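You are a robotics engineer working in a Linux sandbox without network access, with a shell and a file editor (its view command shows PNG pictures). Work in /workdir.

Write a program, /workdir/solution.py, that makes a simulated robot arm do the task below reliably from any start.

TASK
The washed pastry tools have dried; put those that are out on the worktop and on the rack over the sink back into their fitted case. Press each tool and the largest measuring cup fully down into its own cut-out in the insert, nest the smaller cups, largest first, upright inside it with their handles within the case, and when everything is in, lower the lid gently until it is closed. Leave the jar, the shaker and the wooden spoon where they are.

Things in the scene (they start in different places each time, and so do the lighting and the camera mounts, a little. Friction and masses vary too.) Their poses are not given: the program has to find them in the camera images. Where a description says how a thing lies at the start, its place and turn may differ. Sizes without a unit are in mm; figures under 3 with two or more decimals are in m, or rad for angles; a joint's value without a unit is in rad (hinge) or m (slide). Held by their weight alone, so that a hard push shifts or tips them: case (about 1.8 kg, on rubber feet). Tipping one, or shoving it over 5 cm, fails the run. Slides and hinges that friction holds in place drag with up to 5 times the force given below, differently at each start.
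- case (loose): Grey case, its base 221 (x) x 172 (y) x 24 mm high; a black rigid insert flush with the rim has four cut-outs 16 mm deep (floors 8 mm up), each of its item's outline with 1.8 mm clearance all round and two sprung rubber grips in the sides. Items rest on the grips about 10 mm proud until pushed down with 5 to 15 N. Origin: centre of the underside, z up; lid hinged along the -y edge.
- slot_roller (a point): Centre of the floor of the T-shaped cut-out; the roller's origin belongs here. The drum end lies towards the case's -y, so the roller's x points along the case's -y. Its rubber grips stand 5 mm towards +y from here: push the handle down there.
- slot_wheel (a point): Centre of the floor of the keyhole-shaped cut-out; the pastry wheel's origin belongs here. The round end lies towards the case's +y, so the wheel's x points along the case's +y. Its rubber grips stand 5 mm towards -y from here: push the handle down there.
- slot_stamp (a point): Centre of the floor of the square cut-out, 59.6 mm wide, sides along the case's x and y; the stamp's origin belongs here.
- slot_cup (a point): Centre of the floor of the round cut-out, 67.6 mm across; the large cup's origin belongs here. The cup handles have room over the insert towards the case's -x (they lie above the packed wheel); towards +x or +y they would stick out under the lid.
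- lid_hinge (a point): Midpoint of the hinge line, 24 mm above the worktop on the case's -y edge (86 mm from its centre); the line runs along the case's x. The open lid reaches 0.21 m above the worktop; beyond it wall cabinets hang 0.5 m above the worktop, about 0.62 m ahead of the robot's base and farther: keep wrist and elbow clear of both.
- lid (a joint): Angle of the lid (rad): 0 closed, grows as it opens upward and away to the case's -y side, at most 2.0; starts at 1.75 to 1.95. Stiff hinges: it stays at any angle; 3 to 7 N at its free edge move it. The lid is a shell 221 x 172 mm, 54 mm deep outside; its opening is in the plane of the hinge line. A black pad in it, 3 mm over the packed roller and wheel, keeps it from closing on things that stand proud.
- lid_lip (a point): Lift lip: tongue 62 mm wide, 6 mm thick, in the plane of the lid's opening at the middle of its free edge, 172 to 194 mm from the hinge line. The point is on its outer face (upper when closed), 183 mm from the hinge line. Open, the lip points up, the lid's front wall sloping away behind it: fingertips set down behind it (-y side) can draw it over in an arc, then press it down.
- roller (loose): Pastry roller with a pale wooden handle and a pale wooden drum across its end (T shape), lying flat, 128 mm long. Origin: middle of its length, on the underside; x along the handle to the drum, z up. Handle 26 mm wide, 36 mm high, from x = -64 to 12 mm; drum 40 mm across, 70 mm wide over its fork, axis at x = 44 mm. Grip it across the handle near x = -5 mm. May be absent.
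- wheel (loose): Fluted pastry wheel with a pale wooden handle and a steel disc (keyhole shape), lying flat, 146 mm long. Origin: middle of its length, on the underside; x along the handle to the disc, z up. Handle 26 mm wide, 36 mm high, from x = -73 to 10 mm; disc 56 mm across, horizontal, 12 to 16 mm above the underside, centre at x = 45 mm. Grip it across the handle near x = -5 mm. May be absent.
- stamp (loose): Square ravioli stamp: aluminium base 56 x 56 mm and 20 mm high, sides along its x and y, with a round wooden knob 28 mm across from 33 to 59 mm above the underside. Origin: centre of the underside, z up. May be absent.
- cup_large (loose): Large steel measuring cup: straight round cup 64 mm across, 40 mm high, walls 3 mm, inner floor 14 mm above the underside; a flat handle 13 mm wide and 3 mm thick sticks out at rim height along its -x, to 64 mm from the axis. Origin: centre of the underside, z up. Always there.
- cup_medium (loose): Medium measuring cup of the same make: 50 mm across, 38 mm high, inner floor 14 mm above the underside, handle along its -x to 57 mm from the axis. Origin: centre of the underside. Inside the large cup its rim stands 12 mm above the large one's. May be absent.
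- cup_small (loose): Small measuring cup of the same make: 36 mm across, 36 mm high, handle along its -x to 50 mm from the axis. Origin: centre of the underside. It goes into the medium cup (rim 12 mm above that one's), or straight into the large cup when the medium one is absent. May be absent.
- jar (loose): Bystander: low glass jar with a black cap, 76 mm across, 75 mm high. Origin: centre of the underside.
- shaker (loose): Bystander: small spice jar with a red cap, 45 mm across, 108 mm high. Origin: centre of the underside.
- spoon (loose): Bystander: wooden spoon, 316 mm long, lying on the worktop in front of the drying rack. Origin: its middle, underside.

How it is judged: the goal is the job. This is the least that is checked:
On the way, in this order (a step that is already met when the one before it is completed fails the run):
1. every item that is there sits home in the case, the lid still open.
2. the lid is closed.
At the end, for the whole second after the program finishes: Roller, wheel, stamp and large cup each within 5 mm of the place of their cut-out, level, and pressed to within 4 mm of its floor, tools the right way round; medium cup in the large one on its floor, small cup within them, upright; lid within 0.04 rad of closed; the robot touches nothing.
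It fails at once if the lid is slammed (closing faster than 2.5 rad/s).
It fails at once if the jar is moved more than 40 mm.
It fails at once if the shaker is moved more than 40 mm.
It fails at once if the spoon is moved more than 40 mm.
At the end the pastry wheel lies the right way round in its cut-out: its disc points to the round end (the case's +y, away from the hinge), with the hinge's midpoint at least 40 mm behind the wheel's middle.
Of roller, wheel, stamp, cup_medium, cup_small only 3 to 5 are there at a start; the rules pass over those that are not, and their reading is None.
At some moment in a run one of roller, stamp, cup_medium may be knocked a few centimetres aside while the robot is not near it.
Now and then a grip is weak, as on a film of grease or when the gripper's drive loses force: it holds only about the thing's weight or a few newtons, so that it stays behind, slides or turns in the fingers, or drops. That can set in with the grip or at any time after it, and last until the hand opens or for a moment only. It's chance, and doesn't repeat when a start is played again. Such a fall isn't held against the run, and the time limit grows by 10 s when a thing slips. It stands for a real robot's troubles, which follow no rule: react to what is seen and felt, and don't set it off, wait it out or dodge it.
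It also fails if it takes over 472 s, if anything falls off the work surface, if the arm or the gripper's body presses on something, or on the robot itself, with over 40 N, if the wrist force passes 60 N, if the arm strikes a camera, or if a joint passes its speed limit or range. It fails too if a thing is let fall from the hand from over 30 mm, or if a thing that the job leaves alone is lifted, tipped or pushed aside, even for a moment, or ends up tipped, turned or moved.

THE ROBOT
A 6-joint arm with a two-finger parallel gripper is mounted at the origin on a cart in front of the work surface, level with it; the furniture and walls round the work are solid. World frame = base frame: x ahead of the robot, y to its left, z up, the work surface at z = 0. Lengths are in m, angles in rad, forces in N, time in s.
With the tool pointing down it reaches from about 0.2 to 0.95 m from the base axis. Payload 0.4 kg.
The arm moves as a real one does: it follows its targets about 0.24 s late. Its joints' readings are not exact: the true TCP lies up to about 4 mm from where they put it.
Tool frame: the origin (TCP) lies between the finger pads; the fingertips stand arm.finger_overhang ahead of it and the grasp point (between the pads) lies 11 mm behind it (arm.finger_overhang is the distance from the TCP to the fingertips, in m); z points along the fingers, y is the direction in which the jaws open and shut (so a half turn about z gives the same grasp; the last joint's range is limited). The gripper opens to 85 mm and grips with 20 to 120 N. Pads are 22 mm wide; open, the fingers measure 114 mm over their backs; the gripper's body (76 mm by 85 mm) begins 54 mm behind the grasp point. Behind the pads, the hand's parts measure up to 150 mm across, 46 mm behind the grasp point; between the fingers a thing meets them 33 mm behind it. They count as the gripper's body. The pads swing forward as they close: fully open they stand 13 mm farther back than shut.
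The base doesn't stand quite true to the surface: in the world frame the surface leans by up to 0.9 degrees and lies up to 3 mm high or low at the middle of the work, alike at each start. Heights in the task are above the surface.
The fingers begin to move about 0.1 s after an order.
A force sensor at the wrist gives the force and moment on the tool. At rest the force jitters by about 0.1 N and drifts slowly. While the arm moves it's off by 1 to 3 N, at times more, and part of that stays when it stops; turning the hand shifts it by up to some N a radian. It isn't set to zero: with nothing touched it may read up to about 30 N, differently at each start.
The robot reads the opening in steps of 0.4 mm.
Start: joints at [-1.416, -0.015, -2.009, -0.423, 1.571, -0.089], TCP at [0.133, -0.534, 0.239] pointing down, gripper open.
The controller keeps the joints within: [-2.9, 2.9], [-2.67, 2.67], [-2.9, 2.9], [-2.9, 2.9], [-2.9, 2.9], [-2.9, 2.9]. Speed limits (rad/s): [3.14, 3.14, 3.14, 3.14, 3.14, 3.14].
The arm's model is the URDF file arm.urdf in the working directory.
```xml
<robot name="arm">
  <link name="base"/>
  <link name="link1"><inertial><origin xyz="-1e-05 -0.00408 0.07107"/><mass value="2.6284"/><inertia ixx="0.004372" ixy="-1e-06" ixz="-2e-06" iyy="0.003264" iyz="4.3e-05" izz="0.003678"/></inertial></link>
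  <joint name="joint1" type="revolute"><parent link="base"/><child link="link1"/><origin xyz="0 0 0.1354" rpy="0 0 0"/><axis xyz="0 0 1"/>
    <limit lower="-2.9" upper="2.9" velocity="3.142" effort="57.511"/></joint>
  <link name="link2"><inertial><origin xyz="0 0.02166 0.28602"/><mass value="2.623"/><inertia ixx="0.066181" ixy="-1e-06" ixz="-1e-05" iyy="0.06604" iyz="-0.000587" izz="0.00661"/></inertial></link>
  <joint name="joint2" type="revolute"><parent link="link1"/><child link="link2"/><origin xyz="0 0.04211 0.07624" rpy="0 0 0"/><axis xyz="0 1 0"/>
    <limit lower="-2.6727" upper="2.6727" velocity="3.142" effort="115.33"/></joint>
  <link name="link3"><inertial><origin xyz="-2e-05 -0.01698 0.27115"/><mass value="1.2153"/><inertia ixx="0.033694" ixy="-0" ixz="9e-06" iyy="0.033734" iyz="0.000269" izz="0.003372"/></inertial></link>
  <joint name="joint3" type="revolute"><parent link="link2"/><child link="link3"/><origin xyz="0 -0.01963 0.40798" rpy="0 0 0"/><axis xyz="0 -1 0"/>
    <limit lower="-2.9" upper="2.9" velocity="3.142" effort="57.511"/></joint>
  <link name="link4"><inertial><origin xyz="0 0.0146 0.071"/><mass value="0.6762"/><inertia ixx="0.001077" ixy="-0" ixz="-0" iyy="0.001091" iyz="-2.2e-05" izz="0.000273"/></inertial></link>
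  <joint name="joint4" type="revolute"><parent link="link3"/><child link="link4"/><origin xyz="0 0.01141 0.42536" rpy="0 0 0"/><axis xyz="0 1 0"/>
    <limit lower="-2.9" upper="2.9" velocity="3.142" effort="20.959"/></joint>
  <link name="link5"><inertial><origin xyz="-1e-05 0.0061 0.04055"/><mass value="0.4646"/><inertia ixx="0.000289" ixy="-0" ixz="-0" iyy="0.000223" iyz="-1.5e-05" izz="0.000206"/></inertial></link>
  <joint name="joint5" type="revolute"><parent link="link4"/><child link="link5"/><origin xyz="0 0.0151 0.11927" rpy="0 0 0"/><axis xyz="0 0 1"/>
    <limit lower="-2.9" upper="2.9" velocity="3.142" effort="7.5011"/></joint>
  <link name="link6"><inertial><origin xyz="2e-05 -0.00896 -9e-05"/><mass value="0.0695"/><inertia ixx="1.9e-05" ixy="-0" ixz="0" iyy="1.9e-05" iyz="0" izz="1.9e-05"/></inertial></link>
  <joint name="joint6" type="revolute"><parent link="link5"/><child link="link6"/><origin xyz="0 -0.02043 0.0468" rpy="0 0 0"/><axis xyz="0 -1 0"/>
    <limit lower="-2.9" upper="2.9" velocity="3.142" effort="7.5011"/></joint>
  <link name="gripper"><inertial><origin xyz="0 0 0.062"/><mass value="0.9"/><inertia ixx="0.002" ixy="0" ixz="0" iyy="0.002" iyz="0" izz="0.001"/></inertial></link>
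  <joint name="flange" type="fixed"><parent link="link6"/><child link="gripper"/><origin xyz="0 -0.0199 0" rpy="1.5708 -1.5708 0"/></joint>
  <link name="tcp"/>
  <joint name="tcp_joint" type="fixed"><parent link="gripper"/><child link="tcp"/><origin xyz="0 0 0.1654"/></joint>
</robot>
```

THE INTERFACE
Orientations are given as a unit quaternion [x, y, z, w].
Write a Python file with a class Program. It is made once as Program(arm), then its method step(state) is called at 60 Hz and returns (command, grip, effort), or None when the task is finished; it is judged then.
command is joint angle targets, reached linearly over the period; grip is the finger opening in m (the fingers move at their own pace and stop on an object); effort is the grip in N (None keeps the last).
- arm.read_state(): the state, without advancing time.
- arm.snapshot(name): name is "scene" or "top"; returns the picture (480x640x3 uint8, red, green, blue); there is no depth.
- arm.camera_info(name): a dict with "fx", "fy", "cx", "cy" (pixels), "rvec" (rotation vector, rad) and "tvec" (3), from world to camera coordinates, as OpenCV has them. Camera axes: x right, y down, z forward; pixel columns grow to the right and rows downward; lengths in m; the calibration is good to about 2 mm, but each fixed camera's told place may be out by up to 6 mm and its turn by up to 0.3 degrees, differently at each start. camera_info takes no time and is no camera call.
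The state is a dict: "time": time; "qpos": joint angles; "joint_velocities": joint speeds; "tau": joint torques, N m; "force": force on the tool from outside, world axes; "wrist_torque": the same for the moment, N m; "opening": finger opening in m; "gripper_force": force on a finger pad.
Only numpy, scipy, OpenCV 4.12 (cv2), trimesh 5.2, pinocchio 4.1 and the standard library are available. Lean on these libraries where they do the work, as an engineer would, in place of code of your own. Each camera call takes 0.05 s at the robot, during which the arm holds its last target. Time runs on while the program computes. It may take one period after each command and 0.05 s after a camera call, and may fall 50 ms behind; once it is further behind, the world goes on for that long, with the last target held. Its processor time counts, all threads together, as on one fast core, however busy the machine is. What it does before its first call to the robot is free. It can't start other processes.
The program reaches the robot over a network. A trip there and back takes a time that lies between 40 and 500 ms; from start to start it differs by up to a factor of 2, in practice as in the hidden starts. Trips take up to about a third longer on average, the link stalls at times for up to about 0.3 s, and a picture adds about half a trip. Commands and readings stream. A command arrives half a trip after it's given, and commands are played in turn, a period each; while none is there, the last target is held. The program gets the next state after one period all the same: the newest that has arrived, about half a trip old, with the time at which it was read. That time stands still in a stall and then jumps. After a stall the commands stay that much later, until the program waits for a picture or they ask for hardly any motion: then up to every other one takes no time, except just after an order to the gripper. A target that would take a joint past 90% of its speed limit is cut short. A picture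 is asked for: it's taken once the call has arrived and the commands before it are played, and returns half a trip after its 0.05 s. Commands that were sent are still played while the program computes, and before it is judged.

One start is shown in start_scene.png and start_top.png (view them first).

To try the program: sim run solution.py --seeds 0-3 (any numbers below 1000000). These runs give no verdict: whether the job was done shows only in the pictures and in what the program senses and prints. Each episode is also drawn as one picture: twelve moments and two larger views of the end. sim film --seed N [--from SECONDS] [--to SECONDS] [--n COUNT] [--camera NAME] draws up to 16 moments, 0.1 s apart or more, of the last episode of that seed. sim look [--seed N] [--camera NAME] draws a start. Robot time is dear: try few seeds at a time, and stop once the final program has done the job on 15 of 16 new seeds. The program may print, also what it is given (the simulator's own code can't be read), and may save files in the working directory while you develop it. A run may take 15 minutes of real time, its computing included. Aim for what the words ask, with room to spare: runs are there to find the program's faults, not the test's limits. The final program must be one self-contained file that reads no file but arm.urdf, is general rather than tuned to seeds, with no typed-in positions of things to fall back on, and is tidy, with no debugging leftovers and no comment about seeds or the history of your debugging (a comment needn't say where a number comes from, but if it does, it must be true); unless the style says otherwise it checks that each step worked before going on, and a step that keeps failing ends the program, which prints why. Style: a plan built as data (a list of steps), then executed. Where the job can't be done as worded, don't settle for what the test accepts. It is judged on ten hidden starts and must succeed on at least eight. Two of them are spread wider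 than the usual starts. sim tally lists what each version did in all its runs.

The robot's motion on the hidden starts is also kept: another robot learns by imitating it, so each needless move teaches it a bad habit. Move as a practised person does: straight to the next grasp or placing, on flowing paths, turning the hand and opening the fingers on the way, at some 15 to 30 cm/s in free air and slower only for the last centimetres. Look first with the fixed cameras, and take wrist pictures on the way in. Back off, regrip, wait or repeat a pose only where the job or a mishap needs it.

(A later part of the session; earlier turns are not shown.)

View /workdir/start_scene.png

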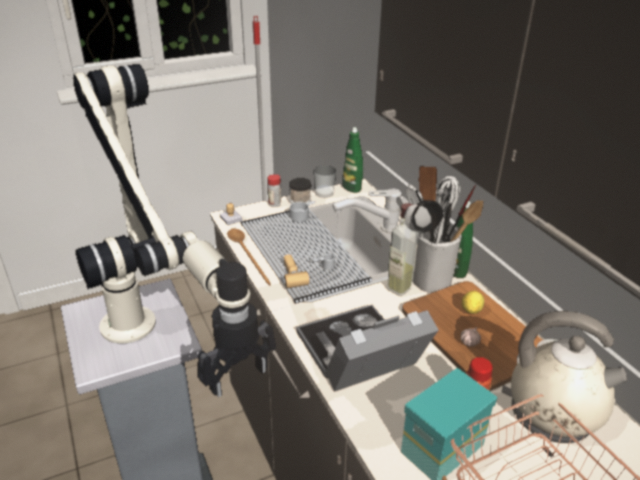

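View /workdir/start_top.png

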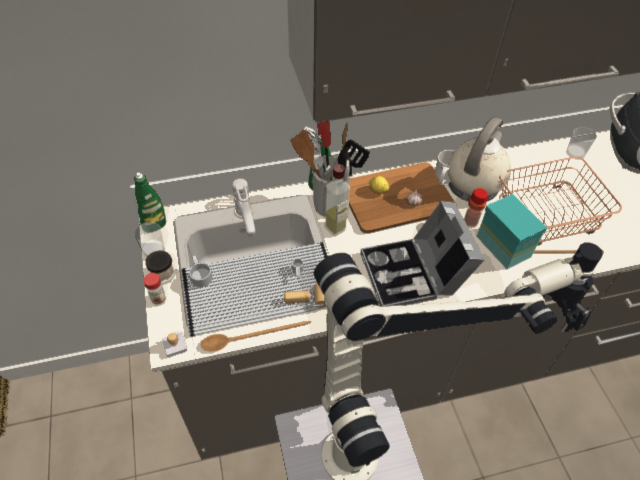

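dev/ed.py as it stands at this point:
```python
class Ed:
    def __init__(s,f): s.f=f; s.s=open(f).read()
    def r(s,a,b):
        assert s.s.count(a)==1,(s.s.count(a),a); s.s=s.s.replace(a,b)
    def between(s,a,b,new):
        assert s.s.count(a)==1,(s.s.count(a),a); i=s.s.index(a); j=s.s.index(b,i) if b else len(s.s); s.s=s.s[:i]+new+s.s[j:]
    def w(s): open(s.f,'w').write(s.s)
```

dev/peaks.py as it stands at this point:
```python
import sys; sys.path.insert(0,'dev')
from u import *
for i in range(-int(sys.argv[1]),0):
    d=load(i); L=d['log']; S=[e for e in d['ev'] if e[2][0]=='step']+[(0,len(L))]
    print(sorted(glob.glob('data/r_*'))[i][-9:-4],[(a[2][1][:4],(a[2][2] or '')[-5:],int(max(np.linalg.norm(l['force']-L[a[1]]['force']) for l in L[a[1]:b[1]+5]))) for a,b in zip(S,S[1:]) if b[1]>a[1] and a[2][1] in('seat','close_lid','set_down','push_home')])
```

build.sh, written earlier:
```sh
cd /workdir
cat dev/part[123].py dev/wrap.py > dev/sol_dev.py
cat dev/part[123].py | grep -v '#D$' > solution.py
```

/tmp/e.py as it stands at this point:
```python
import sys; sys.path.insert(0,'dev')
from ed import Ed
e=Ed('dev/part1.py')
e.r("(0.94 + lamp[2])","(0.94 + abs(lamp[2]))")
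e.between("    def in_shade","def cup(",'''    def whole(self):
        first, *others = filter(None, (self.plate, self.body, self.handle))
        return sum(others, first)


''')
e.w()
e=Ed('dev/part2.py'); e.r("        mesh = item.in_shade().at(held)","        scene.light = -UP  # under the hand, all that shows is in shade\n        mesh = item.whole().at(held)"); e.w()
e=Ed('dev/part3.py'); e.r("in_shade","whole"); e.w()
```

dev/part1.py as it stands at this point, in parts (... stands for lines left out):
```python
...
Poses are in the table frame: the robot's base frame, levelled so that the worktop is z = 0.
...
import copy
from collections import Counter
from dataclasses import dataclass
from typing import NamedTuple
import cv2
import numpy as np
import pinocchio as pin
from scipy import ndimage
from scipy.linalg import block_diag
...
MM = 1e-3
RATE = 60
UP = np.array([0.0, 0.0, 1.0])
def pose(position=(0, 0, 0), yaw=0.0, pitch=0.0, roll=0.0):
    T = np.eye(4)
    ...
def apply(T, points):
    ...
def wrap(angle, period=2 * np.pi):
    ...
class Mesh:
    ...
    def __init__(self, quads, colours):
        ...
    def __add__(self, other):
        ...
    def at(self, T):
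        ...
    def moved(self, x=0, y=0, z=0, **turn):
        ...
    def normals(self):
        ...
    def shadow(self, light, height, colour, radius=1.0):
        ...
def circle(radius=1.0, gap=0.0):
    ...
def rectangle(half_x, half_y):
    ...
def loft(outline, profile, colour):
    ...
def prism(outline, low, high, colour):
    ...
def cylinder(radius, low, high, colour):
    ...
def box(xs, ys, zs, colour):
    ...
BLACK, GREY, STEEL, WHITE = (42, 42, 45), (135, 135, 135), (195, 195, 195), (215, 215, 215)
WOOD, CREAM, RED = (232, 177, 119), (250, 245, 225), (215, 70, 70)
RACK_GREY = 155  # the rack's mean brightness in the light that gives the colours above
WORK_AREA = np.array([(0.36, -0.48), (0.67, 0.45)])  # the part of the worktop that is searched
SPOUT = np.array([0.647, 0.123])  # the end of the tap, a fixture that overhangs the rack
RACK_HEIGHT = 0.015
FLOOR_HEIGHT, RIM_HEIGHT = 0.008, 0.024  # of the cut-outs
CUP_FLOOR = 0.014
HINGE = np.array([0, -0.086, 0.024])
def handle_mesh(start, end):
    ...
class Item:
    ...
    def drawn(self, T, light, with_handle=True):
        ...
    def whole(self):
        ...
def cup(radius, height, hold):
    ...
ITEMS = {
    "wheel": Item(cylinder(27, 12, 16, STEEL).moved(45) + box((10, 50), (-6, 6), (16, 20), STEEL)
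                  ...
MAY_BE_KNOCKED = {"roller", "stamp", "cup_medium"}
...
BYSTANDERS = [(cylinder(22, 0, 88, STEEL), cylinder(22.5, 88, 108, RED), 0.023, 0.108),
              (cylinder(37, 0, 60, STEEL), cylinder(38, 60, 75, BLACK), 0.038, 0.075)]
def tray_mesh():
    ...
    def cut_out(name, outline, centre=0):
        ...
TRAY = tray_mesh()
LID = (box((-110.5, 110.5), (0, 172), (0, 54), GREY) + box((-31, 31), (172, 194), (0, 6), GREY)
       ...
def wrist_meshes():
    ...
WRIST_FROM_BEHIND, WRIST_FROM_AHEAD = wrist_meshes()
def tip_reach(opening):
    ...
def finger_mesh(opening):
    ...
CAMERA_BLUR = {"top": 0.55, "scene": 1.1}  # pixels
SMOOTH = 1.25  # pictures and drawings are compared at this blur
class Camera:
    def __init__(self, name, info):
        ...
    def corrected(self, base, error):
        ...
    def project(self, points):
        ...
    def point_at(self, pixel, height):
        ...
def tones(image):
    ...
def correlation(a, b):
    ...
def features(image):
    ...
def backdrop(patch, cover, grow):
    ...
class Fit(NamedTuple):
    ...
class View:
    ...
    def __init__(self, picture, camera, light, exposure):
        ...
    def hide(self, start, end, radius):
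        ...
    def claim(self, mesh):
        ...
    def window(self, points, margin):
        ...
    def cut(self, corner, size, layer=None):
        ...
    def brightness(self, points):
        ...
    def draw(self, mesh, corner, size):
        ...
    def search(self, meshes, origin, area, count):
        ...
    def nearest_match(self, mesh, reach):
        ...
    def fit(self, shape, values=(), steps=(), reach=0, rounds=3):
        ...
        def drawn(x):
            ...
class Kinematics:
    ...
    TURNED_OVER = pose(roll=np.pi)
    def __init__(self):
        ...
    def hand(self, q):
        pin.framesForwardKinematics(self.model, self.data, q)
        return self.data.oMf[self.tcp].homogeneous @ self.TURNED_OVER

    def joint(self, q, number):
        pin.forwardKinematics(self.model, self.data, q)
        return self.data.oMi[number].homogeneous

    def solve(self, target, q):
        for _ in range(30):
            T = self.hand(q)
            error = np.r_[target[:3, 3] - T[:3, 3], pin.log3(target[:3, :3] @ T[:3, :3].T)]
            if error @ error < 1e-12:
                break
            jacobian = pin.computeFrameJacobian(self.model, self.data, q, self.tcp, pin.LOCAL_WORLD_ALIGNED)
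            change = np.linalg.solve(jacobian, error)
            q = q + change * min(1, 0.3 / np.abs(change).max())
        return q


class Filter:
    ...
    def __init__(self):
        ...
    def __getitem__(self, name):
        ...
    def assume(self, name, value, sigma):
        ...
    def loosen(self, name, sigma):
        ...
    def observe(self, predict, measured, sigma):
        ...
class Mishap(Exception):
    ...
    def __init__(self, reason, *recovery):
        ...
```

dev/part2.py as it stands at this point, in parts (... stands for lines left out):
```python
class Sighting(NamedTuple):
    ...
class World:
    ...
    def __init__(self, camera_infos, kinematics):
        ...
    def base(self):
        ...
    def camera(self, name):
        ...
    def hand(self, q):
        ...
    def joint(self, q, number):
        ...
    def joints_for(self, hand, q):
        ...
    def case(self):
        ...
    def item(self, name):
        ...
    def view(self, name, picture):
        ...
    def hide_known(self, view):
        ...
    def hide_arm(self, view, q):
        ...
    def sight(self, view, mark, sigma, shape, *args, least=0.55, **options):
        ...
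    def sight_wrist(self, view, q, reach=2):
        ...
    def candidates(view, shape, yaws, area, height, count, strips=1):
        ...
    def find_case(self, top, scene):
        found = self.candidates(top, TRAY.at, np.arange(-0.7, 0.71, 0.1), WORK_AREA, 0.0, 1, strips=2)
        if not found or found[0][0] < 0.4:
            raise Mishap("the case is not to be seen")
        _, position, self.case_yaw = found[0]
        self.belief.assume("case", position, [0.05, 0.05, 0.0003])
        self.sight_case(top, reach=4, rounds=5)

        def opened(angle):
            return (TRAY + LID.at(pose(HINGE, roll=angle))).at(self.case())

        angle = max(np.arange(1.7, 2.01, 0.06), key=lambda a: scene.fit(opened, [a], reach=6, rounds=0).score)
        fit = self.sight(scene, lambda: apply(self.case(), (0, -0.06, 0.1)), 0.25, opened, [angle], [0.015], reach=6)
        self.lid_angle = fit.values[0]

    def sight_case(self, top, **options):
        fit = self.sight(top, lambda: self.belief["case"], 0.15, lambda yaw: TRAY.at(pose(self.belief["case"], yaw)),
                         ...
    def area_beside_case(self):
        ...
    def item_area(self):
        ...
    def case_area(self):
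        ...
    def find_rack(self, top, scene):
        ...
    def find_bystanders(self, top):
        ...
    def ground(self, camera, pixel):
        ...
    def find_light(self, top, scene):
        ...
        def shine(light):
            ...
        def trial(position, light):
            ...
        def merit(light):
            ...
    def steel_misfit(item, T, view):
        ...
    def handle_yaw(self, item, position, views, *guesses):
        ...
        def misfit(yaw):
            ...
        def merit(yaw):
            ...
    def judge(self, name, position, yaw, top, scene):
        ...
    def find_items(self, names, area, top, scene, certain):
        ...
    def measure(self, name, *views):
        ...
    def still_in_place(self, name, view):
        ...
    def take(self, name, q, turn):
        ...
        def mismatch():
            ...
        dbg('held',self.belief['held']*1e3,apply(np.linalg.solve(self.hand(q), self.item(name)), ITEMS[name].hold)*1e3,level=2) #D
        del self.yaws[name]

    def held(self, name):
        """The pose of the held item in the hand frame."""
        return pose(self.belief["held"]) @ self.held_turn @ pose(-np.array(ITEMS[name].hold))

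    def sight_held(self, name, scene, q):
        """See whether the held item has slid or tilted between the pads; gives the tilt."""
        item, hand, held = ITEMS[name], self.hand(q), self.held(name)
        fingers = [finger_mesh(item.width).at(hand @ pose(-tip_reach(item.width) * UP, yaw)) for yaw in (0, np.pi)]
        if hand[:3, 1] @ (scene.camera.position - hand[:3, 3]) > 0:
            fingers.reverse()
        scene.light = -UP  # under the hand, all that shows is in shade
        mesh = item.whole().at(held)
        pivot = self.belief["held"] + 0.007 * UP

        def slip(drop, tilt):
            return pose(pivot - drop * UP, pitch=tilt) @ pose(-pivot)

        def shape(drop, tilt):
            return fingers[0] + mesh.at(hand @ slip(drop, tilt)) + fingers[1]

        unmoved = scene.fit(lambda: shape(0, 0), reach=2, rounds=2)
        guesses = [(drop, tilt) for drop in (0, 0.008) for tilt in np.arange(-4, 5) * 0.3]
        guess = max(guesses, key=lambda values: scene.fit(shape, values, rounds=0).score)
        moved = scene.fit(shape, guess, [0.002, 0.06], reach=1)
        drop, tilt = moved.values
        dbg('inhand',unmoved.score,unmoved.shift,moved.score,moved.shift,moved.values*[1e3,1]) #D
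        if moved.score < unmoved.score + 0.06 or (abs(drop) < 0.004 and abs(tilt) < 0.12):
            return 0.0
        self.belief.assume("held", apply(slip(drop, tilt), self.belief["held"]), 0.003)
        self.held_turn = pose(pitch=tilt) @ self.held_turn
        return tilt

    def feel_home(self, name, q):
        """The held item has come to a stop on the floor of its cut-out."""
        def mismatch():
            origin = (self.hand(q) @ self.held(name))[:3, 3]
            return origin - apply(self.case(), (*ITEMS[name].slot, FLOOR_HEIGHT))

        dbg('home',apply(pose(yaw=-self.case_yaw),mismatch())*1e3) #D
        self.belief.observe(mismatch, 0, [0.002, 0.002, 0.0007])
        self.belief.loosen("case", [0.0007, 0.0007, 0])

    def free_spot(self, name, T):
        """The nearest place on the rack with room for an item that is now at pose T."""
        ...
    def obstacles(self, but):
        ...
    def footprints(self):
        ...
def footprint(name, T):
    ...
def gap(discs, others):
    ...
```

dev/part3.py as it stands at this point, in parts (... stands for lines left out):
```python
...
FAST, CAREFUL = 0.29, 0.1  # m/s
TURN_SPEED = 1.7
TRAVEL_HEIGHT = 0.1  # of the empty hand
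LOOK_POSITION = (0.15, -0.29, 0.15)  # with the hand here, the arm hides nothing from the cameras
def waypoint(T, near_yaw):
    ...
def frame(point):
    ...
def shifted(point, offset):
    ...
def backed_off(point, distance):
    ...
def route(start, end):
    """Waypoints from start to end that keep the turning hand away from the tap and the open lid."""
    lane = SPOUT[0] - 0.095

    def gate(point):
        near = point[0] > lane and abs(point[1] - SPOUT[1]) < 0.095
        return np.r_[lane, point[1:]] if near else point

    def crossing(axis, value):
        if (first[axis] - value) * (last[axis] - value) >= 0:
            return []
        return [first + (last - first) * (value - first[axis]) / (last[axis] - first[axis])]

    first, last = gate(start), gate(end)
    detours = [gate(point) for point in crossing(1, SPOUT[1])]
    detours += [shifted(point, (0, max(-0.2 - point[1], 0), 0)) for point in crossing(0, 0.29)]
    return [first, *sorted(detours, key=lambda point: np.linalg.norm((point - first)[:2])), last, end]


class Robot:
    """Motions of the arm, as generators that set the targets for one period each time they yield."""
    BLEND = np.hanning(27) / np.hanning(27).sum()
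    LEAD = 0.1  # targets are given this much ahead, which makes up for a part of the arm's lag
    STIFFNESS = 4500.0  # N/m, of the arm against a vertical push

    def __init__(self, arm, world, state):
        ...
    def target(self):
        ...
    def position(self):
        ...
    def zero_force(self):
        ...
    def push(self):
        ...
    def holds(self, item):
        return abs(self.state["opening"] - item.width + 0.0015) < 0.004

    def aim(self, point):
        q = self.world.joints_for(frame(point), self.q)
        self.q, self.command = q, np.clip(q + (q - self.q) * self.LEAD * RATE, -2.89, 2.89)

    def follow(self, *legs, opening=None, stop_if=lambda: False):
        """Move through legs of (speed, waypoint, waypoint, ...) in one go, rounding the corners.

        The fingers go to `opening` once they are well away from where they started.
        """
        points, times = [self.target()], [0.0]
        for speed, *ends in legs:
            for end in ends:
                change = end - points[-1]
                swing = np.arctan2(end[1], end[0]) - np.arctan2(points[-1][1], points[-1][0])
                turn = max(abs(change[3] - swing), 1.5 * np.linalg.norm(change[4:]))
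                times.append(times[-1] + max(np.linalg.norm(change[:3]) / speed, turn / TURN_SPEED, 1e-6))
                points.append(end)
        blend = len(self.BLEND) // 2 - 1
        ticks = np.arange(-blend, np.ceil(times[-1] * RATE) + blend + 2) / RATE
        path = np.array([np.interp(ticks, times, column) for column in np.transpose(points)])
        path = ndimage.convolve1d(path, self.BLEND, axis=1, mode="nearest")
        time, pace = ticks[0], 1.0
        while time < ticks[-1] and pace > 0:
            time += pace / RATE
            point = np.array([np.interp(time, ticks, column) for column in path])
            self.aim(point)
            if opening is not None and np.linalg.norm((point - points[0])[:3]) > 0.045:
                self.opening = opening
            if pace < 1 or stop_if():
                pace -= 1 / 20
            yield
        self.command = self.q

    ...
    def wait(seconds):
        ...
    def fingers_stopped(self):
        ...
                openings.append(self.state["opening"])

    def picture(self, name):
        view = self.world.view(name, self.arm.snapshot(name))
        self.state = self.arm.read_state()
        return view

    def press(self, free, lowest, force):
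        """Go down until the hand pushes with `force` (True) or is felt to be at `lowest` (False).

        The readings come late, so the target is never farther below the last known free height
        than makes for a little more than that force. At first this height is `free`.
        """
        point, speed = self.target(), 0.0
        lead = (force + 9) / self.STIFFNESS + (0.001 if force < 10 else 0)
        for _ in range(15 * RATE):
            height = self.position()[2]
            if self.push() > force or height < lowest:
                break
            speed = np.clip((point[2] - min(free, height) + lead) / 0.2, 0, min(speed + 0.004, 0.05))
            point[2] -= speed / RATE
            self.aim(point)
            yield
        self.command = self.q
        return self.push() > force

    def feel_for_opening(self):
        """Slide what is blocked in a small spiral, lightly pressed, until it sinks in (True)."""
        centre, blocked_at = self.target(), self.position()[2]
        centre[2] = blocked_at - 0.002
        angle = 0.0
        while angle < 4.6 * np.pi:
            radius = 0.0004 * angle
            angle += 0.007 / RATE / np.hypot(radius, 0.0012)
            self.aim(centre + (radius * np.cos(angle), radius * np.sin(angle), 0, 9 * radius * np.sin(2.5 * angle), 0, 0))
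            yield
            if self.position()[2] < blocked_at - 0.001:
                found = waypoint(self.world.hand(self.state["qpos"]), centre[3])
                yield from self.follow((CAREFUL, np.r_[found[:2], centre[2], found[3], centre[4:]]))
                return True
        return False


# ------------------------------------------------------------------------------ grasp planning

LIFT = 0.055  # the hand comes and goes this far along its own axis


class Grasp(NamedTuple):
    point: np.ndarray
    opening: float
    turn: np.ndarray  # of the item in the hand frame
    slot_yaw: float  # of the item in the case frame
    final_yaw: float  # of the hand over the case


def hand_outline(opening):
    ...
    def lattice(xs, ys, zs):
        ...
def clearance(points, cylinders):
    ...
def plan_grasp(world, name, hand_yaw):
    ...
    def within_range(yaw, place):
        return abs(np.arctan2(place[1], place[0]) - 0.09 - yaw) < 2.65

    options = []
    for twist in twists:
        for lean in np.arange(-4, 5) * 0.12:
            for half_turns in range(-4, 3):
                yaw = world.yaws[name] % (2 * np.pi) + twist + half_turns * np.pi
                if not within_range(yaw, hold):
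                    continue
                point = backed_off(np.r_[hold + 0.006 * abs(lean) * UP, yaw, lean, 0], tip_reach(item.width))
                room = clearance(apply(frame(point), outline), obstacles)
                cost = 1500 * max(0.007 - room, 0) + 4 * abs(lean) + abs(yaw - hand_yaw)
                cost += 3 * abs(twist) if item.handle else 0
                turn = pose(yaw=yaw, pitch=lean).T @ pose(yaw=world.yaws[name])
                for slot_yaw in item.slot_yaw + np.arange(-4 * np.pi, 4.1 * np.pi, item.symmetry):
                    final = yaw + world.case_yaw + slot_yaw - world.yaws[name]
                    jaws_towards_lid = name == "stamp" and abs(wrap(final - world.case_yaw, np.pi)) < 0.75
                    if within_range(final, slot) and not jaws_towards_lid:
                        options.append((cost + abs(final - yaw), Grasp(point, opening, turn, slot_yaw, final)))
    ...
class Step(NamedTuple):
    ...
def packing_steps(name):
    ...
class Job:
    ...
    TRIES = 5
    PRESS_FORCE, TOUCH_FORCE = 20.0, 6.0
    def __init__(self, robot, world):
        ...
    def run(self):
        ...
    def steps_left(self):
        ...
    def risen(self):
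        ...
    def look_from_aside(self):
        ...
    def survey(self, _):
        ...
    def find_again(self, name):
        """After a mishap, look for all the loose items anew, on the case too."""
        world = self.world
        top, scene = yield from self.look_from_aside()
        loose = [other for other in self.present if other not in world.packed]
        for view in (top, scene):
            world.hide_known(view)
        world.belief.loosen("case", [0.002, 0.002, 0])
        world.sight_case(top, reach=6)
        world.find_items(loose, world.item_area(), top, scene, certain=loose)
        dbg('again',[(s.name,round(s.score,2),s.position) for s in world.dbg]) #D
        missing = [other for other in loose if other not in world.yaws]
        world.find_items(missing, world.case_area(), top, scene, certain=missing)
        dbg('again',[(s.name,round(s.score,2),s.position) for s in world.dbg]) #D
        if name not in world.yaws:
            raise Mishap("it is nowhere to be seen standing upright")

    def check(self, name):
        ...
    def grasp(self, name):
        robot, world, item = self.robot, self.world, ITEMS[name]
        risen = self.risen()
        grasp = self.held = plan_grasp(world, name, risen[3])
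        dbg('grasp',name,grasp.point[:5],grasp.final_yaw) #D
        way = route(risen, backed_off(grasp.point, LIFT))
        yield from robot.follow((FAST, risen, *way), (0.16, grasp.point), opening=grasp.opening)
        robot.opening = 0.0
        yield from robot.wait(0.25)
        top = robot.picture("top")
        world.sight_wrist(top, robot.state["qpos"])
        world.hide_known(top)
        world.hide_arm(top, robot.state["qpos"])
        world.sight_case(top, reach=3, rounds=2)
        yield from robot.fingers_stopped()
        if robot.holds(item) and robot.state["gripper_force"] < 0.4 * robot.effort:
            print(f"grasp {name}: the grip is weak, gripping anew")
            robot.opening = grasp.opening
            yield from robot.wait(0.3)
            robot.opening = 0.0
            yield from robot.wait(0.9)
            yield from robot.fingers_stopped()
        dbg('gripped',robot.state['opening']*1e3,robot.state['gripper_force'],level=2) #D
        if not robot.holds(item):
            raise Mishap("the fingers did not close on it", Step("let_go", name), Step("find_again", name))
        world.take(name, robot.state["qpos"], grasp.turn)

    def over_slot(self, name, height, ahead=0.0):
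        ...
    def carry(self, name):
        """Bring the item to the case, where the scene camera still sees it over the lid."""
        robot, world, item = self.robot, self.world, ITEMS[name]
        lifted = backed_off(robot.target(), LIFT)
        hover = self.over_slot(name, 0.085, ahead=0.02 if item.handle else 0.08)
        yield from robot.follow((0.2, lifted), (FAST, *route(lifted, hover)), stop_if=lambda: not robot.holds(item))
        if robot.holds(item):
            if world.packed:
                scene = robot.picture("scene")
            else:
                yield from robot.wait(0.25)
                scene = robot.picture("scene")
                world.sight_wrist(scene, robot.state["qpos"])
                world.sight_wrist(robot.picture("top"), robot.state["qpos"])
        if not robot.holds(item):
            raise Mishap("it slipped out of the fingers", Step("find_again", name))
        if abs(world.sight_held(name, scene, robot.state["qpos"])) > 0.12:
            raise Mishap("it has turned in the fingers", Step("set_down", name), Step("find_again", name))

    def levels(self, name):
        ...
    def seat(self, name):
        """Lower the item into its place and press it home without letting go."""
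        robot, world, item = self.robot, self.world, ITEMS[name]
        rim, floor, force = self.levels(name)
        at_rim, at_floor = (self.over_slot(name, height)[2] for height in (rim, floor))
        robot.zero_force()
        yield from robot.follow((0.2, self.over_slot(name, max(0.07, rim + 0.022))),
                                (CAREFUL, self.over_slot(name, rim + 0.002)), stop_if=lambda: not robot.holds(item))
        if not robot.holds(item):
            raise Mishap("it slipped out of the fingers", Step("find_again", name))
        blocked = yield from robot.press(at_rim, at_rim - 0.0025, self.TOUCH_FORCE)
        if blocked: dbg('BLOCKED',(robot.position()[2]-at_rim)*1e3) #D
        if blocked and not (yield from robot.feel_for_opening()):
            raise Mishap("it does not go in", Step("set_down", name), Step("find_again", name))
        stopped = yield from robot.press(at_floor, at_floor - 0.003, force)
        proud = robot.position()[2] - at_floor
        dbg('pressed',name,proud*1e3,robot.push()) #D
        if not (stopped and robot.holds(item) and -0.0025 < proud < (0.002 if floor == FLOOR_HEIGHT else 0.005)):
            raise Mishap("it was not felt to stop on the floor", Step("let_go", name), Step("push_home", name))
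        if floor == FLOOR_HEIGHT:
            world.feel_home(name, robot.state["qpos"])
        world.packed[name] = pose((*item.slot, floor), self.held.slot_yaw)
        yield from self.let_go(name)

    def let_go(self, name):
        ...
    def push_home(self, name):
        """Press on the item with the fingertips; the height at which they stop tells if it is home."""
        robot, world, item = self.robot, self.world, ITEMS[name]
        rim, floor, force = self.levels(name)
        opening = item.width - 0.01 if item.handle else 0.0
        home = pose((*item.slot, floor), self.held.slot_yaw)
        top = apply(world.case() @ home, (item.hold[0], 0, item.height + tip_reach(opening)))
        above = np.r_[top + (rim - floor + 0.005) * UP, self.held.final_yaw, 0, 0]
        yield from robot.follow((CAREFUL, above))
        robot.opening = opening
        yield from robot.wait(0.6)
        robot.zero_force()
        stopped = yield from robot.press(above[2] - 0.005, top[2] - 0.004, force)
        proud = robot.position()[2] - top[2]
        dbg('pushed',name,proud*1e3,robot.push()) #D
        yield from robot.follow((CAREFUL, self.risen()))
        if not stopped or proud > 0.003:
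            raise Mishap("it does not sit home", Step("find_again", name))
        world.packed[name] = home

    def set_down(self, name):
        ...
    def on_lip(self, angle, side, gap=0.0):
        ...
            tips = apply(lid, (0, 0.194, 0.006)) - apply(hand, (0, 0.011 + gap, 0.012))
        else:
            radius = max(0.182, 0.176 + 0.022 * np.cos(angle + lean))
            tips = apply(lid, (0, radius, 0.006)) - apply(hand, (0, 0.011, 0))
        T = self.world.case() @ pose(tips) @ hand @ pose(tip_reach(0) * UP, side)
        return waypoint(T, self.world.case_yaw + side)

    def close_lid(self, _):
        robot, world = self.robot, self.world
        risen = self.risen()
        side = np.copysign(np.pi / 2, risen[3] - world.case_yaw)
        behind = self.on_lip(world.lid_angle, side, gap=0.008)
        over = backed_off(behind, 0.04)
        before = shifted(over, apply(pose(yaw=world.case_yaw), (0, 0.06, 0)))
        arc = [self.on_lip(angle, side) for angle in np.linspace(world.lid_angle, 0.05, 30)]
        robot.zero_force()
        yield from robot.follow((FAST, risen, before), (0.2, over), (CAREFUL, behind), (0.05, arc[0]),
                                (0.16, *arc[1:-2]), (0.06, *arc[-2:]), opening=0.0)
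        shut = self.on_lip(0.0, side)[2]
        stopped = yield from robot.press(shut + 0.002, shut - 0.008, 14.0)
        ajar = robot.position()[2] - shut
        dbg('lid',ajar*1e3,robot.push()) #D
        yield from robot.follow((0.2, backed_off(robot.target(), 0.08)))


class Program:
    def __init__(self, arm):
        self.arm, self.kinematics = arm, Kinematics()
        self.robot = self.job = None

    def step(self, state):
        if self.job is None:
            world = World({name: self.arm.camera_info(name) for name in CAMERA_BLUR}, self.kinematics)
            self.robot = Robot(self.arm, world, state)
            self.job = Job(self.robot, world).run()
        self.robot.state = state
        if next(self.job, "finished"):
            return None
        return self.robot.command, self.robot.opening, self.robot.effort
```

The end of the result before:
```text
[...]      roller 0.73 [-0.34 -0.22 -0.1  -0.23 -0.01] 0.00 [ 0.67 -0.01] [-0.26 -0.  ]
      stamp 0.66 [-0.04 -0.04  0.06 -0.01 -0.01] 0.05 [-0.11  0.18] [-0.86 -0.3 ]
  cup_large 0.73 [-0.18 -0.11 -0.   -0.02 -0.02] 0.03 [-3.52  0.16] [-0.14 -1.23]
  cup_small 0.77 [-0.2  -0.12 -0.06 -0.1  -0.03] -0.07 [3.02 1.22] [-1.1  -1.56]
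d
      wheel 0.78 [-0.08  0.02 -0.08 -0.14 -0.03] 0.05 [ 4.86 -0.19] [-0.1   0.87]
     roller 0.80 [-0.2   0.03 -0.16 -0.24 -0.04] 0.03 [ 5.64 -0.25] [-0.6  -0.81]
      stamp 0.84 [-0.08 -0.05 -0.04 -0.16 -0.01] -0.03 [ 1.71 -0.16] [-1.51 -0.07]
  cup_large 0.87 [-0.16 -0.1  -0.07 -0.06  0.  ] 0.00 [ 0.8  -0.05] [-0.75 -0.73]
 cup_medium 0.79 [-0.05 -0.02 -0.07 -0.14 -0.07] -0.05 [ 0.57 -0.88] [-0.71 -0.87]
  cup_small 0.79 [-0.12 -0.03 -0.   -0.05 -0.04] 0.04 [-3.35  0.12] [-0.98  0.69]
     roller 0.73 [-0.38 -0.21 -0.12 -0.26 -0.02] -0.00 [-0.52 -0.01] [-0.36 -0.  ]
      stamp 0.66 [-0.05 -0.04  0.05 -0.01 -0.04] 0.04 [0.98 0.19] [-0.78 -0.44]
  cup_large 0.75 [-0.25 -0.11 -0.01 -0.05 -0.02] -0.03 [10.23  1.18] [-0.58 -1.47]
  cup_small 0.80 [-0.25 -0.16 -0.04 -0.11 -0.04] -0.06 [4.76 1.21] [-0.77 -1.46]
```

```bash
cd /workdir; cat > /tmp/e.py <<'E'
import sys; sys.path.insert(0,'dev')
from ed import Ed
e=Ed('dev/part1.py')
e.r("            jacobian = pin.computeFrameJacobian(self.model, self.data, q, self.tcp, pin.LOCAL_WORLD_ALIGNED)\n            change = np.linalg.solve(jacobian, error)","            change = np.linalg.solve(self.jacobian(q), error)")
e.r("    def solve(",'''    def jacobian(self, q):
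        return pin.computeFrameJacobian(self.model, self.data, q, self.tcp, pin.LOCAL_WORLD_ALIGNED)

    def solve(''')
e.w()
e=Ed('dev/part2.py')
e.between("    def sight_held","    def feel_home",'''    def has_tilted(self, name, scene, q):
        """Whether the held item has clearly swung about the pads; if so its pose is updated."""
        item, hand = ITEMS[name], self.hand(q)
        fingers = [finger_mesh(item.width).at(hand @ pose(-tip_reach(item.width) * UP, yaw)) for yaw in (0, np.pi)]
        if hand[:3, 1] @ (scene.camera.position - hand[:3, 3]) > 0:
            fingers.reverse()
        scene.light = -UP  # under the hand, all that shows is in shade
        mesh, pivot = item.whole().at(self.held(name)), self.belief["held"] + 0.007 * UP

        def swing(tilt):
            return pose(pivot, pitch=tilt) @ pose(-pivot)

        def shape(tilt):
            return fingers[0] + mesh.at(hand @ swing(tilt)) + fingers[1]

        level = scene.fit(lambda: shape(0), reach=2, rounds=2)
        guess = max(np.arange(-4, 5) * 0.3, key=lambda tilt: scene.fit(shape, [tilt], reach=1, rounds=0).score)
        swung = scene.fit(shape, [guess], [0.06], reach=1, rounds=2)
        tilt = swung.values[0]
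        dbg('inhand',level.score,swung.score,tilt,level=1+(swung.score<level.score+.04)); self.o=(shape,level,swung) #D
        if swung.score < level.score + 0.07 or abs(tilt) < 0.25:
            return False
        self.belief.assume("held", apply(swing(tilt), self.belief["held"]), 0.003)
        self.held_turn = pose(pitch=tilt) @ self.held_turn
        return True

''')
e.r("mismatch())*1e3) #D","mismatch())*1e3,level=2) #D")
e.w()
e=Ed('dev/part3.py')
e.r("    STIFFNESS = 4500.0  # N/m, of the arm against a vertical push\n","    STIFFNESS = 4000.0  # N/m, of the arm against a vertical push\n    GIVE = np.array([0, 1 / 2800, 1 / 2100, 1 / 860, 0, 0])  # rad per N m, of the joints that bear it\n")
e.r("item.width + 0.0015) < 0.004","item.width + 0.002) < 0.005")
e.between("    def aim(","    def follow",'''    def aim(self, point, push=0.0):
        """Set the target, and on top of it the joint deflections that press straight down with `push`."""
        q = self.world.joints_for(frame(point), self.q)
        deflection = -push * self.GIVE * self.world.kinematics.jacobian(q)[2]
        self.command = np.clip(q + (q - self.q) * self.LEAD * RATE + deflection, -2.89, 2.89)
        self.q = q

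''')
e.between("    def press(","    def feel_for",'''    def press(self, free, lowest, force):
        """Go down until the hand pushes with `force` (True) or is felt to be at `lowest` (False).

        The readings come late, so the arm is never sent farther below the last height known to be
        free than makes for a little more than that force. At first this height is `free`. A low
        target alone would also push sideways, so a firm press is mostly made by deflections.
        """
        point = self.target()
        depth, speed = point[2], 0.0
        lead, share = (force + 7) / self.STIFFNESS, 0.8 if force > 10 else 0.0
        for _ in range(10 * RATE):
            height = self.position()[2]
            if self.push() > force or height < lowest:
                break
            free = min(free, height)
            speed = np.clip((depth - free + lead) / 0.2, 0, min(speed + 0.004, 0.05))
            depth -= speed / RATE
            excess = share * max(free - depth, 0)
            point[2] = depth + excess
            self.aim(point, excess * self.STIFFNESS)
            yield
        return self.push() > force

''')
e.r('''        if robot.holds(item) and robot.state["gripper_force"] < 0.4 * robot.effort:
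''','''        for _ in range(3):
            if not robot.holds(item) or robot.state["gripper_force"] > 0.4 * robot.effort:
                break
''')
e.r('''abs(world.sight_held(name, scene, robot.state["qpos"])) > 0.12''','''world.has_tilted(name, scene, robot.state["qpos"])''')
e.r('''            raise Mishap("it slipped out of the fingers", Step("find_again", name))
        blocked''','''            over_its_place = np.linalg.norm(robot.position()[:2] - self.over_slot(name, rim)[:2]) < 0.004
            raise Mishap("it slipped out of the fingers", Step("push_home" if over_its_place else "find_again", name))
        blocked''')
e.r('''raise Mishap("it is nowhere to be seen standing upright")''','''may_have_fallen_in = [Step("push_home", name)] if self.held and self.held.name == name else []
            raise Mishap("it is nowhere to be seen standing upright", *may_have_fallen_in)''')
e.r("class Grasp(NamedTuple):\n","class Grasp(NamedTuple):\n    name: str\n"); e.r("Grasp(point,","Grasp(name, point,")
e.r("TRIES = 5","TRIES = 7")
e.r('''        yield from robot.follow((CAREFUL, above))
        robot.opening = opening
        yield from robot.wait(0.6)
        robot.zero_force()
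        stopped = yield from robot.press(above[2] - 0.005, top[2] - 0.004, force)
''','''        far = np.linalg.norm(robot.target()[:2] - above[:2]) > 0.02
        way = [self.risen(), *route(self.risen(), backed_off(above, 0.03))] if far else []
        yield from robot.follow((FAST, *way), (CAREFUL, above), opening=opening)
        robot.opening = opening
        yield from robot.wait(0.4)
        robot.zero_force()
        stopped = yield from robot.press(above[2] - 0.005, top[2] - 0.004, self.TOUCH_FORCE)
        if stopped:
            stopped = yield from robot.press(robot.position()[2], top[2] - 0.004, force)
''')
e.r('''        yield from robot.follow((CAREFUL, self.risen()))
        if not stopped''','''        yield from robot.follow((CAREFUL, backed_off(robot.target(), 0.015)))
        if not stopped''')
e.between("    def close_lid","class Program",'''    def close_lid(self, _):
        """Set the fingertips down behind the lip, draw the lid over and press it shut."""
        robot, world = self.robot, self.world
        risen = self.risen()
        side = np.copysign(np.pi / 2, risen[3] - world.case_yaw)
        behind = self.on_lip(world.lid_angle, side, gap=0.008)
        over = backed_off(behind, 0.04)
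        before = shifted(over, apply(pose(yaw=world.case_yaw), (0, 0.06, 0)))
        if risen[0] < WORK_AREA[0, 0]:  # coming from aside, the way leads over the lid
            risen[2] = before[2] = 0.26
        arc = [self.on_lip(angle, side) for angle in np.linspace(world.lid_angle, 0.015, 30)]
        robot.zero_force()
        yield from robot.follow((FAST, risen, before), (0.2, over), (CAREFUL, behind), (0.05, arc[0]),
                                (0.16, *arc[1:-2]), (0.06, *arc[-2:]), opening=0.0, stop_if=lambda: robot.push() > 30)
        shut = self.on_lip(0.0, side)[2]
        for force in (14.0, 28.0):
            stopped = yield from robot.press(robot.target()[2], shut - 0.008, force)
            closed = stopped and robot.position()[2] < shut + 0.001
            dbg('lid',(robot.position()[2] - shut)*1e3,robot.push()) #D
            if closed:
                break
        yield from robot.follow((0.2, backed_off(robot.target(), 0.07)))
        if not closed:
            raise Mishap("the lid was not felt to shut", Step("find_lid"))

    def find_lid(self, _):
        _, scene = yield from self.look_from_aside()
        self.world.belief.loosen("case", [0.01, 0.01, 0])
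        self.world.sight_lid(scene, np.arange(0.02, 2.01, 0.06))


''')
e.r("        robot.zero_force()\n        yield from robot.follow((FAST, risen, before)","        yield from robot.follow((FAST, risen, before)")
e.r("grasp.final_yaw) #D","grasp.final_yaw,level=1+(grasp.point[4]==0)) #D")
e.w()
e=Ed('dev/part2.py')
e.r("rounds=5)\n\n        def opened","rounds=5)\n        self.sight_lid(scene, np.arange(1.7, 2.01, 0.06))\n\n    def sight_lid(self, scene, angles):\n        def opened")
e.r("angle = max(np.arange(1.7, 2.01, 0.06),","angle = max(angles,")
e.w()
E
python3 /tmp/e.py; sh dev/build.sh; time sim run dev/sol_dev.py --seeds 2-5 | grep -v -e drawn -e printed; python3 dev/peaks.py 4
```

```text
seed 2: stopped at 16.49 s: the program stopped with an error, or used up its computing time (16.49 s, 2.05 s of it while the program computed)
  peaks (forces smoothed over 0.04 s; joint_speed as a share of its limit): {'wrist_N': 19.83, 'joint_speed': 0.55}
    Traceback (most recent call last):
      File "/workdir/dev/sol_dev.py", line 1441, in step
        if r is None or len(_L['log']) % 10 == 0: s.flush()
                                                  ~~~~~~~^^
      File "/workdir/dev/sol_dev.py", line 1433, in flush
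        with open(s.f, 'ab') as f: _pk.dump({**{k: _L[k][s.n[k]:] for k in s.n}, 'cam': {n: s.arm.camera_info(n) for n in ('top', 'scene')}}, f)
                                   ~~~~~~~~^^^^^^^^^^^^^^^^^^^^^^^^^^^^^^^^^^^^^^^^^^^^^^^^^^^^^^^^^^^^^^^^^^^^^^^^^^^^^^^^^^^^^^^^^^^^^^^^^^^^^
    AttributeError: Can't get local object 'World.has_tilted.<locals>.shape'
    data/r_17992209108.pkl
    1.4 case [ 0.513 -0.318  0.   ] -0.268 1.868 [0.106 0.556] [('roller', 0.93), ('stamp', 0.94), ('wheel', 0.88), ('cup_large', 0.83), ('cup_small', 0.86), ('cup_medium', 0.53)]
    15.6 pressed wheel 0.59 20.03
seed 3: stopped at 24.65 s: the program stopped with an error, or used up its computing time (24.65 s, 1.36 s of it while the program computed)
  peaks (forces smoothed over 0.04 s; joint_speed as a share of its limit): {'wrist_N': 36.96, 'joint_speed': 0.54}
    Traceback (most recent call last):
      File "/workdir/dev/sol_dev.py", line 1441, in step
        if r is None or len(_L['log']) % 10 == 0: s.flush()
                                                  ~~~~~~~^^
      File "/workdir/dev/sol_dev.py", line 1433, in flush
        with open(s.f, 'ab') as f: _pk.dump({**{k: _L[k][s.n[k]:] for k in s.n}, 'cam': {n: s.arm.camera_info(n) for n in ('top', 'scene')}}, f)
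                                   ~~~~~~~~^^^^^^^^^^^^^^^^^^^^^^^^^^^^^^^^^^^^^^^^^^^^^^^^^^^^^^^^^^^^^^^^^^^^^^^^^^^^^^^^^^^^^^^^^^^^^^^^^^^^^
    AttributeError: Can't get local object 'World.has_tilted.<locals>.shape'
    data/r_17992209108.pkl
    1.4 case [ 0.49  -0.358 -0.   ] -0.075 1.769 [0. 0.] [('roller', 0.86), ('stamp', 0.96), ('cup_large', 0.94), ('cup_medium', 0.89)]
    16.5 pressed roller 3.234 21.345
    16.5 MISHAP
    seat roller: it was not felt to stop on the floor
    23.2 pushed roller 1.075 20.218
seed 4: stopped at 18.94 s: the program stopped with an error, or used up its computing time (18.94 s, 1.9 s of it while the program computed)
  peaks (forces smoothed over 0.04 s; joint_speed as a share of its limit): {'wrist_N': 20.35, 'joint_speed': 0.33}
    Traceback (most recent call last):
      File "/workdir/dev/sol_dev.py", line 1441, in step
        if r is None or len(_L['log']) % 10 == 0: s.flush()
                                                  ~~~~~~~^^
      File "/workdir/dev/sol_dev.py", line 1433, in flush
        with open(s.f, 'ab') as f: _pk.dump({**{k: _L[k][s.n[k]:] for k in s.n}, 'cam': {n: s.arm.camera_info(n) for n in ('top', 'scene')}}, f)
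                                   ~~~~~~~~^^^^^^^^^^^^^^^^^^^^^^^^^^^^^^^^^^^^^^^^^^^^^^^^^^^^^^^^^^^^^^^^^^^^^^^^^^^^^^^^^^^^^^^^^^^^^^^^^^^^^
    AttributeError: Can't get local object 'World.has_tilted.<locals>.shape'
    data/r_17992209110.pkl
    1.4 case [ 0.51  -0.294 -0.   ] -0.273 1.875 [0.   0.08] [('wheel', 0.93), ('stamp', 0.91), ('cup_large', 0.94), ('cup_medium', 0.93), ('cup_small', 0.94), ('roller', 0.22)]
    17.7 pressed wheel -1.825 20.07
seed 5: stopped at 17.84 s: the program stopped with an error, or used up its computing time (17.84 s, 1.61 s of it while the program computed)
  peaks (forces smoothed over 0.04 s; joint_speed as a share of its limit): {'wrist_N': 23.14, 'joint_speed': 0.34}
    Traceback (most recent call last):
      File "/workdir/dev/sol_dev.py", line 1441, in step
        if r is None or len(_L['log']) % 10 == 0: s.flush()
                                                  ~~~~~~~^^
      File "/workdir/dev/sol_dev.py", line 1433, in flush
        with open(s.f, 'ab') as f: _pk.dump({**{k: _L[k][s.n[k]:] for k in s.n}, 'cam': {n: s.arm.camera_info(n) for n in ('top', 'scene')}}, f)
                                   ~~~~~~~~^^^^^^^^^^^^^^^^^^^^^^^^^^^^^^^^^^^^^^^^^^^^^^^^^^^^^^^^^^^^^^^^^^^^^^^^^^^^^^^^^^^^^^^^^^^^^^^^^^^^^
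    AttributeError: Can't get local object 'World.has_tilted.<locals>.shape'
    data/r_17992209110.pkl
    1.3 case [ 0.517 -0.244  0.   ] -0.195 1.769 [-0.026 -0.106] [('roller', 0.92), ('wheel', 0.92), ('cup_large', 0.92), ('cup_small', 0.91)]
    16.5 pressed wheel 0.394 20.107
4 run
05315 [('seat', 'wheel', 38), ('seat', 'oller', 50), ('seat', 'stamp', 34), ('seat', 'large', 39), ('seat', 'edium', 22), ('seat', 'small', 12), ('clos', '', 27)]
05321 [('seat', 'oller', 48), ('seat', 'stamp', 26), ('seat', 'large', 40), ('seat', 'small', 11), ('clos', '', 30)]
09108 [('seat', 'wheel', 2), ('seat', 'oller', 26)]
09110 [('seat', 'wheel', 36)]

real	1m13.569s
user	0m0.047s
sys	0m0.001s
```

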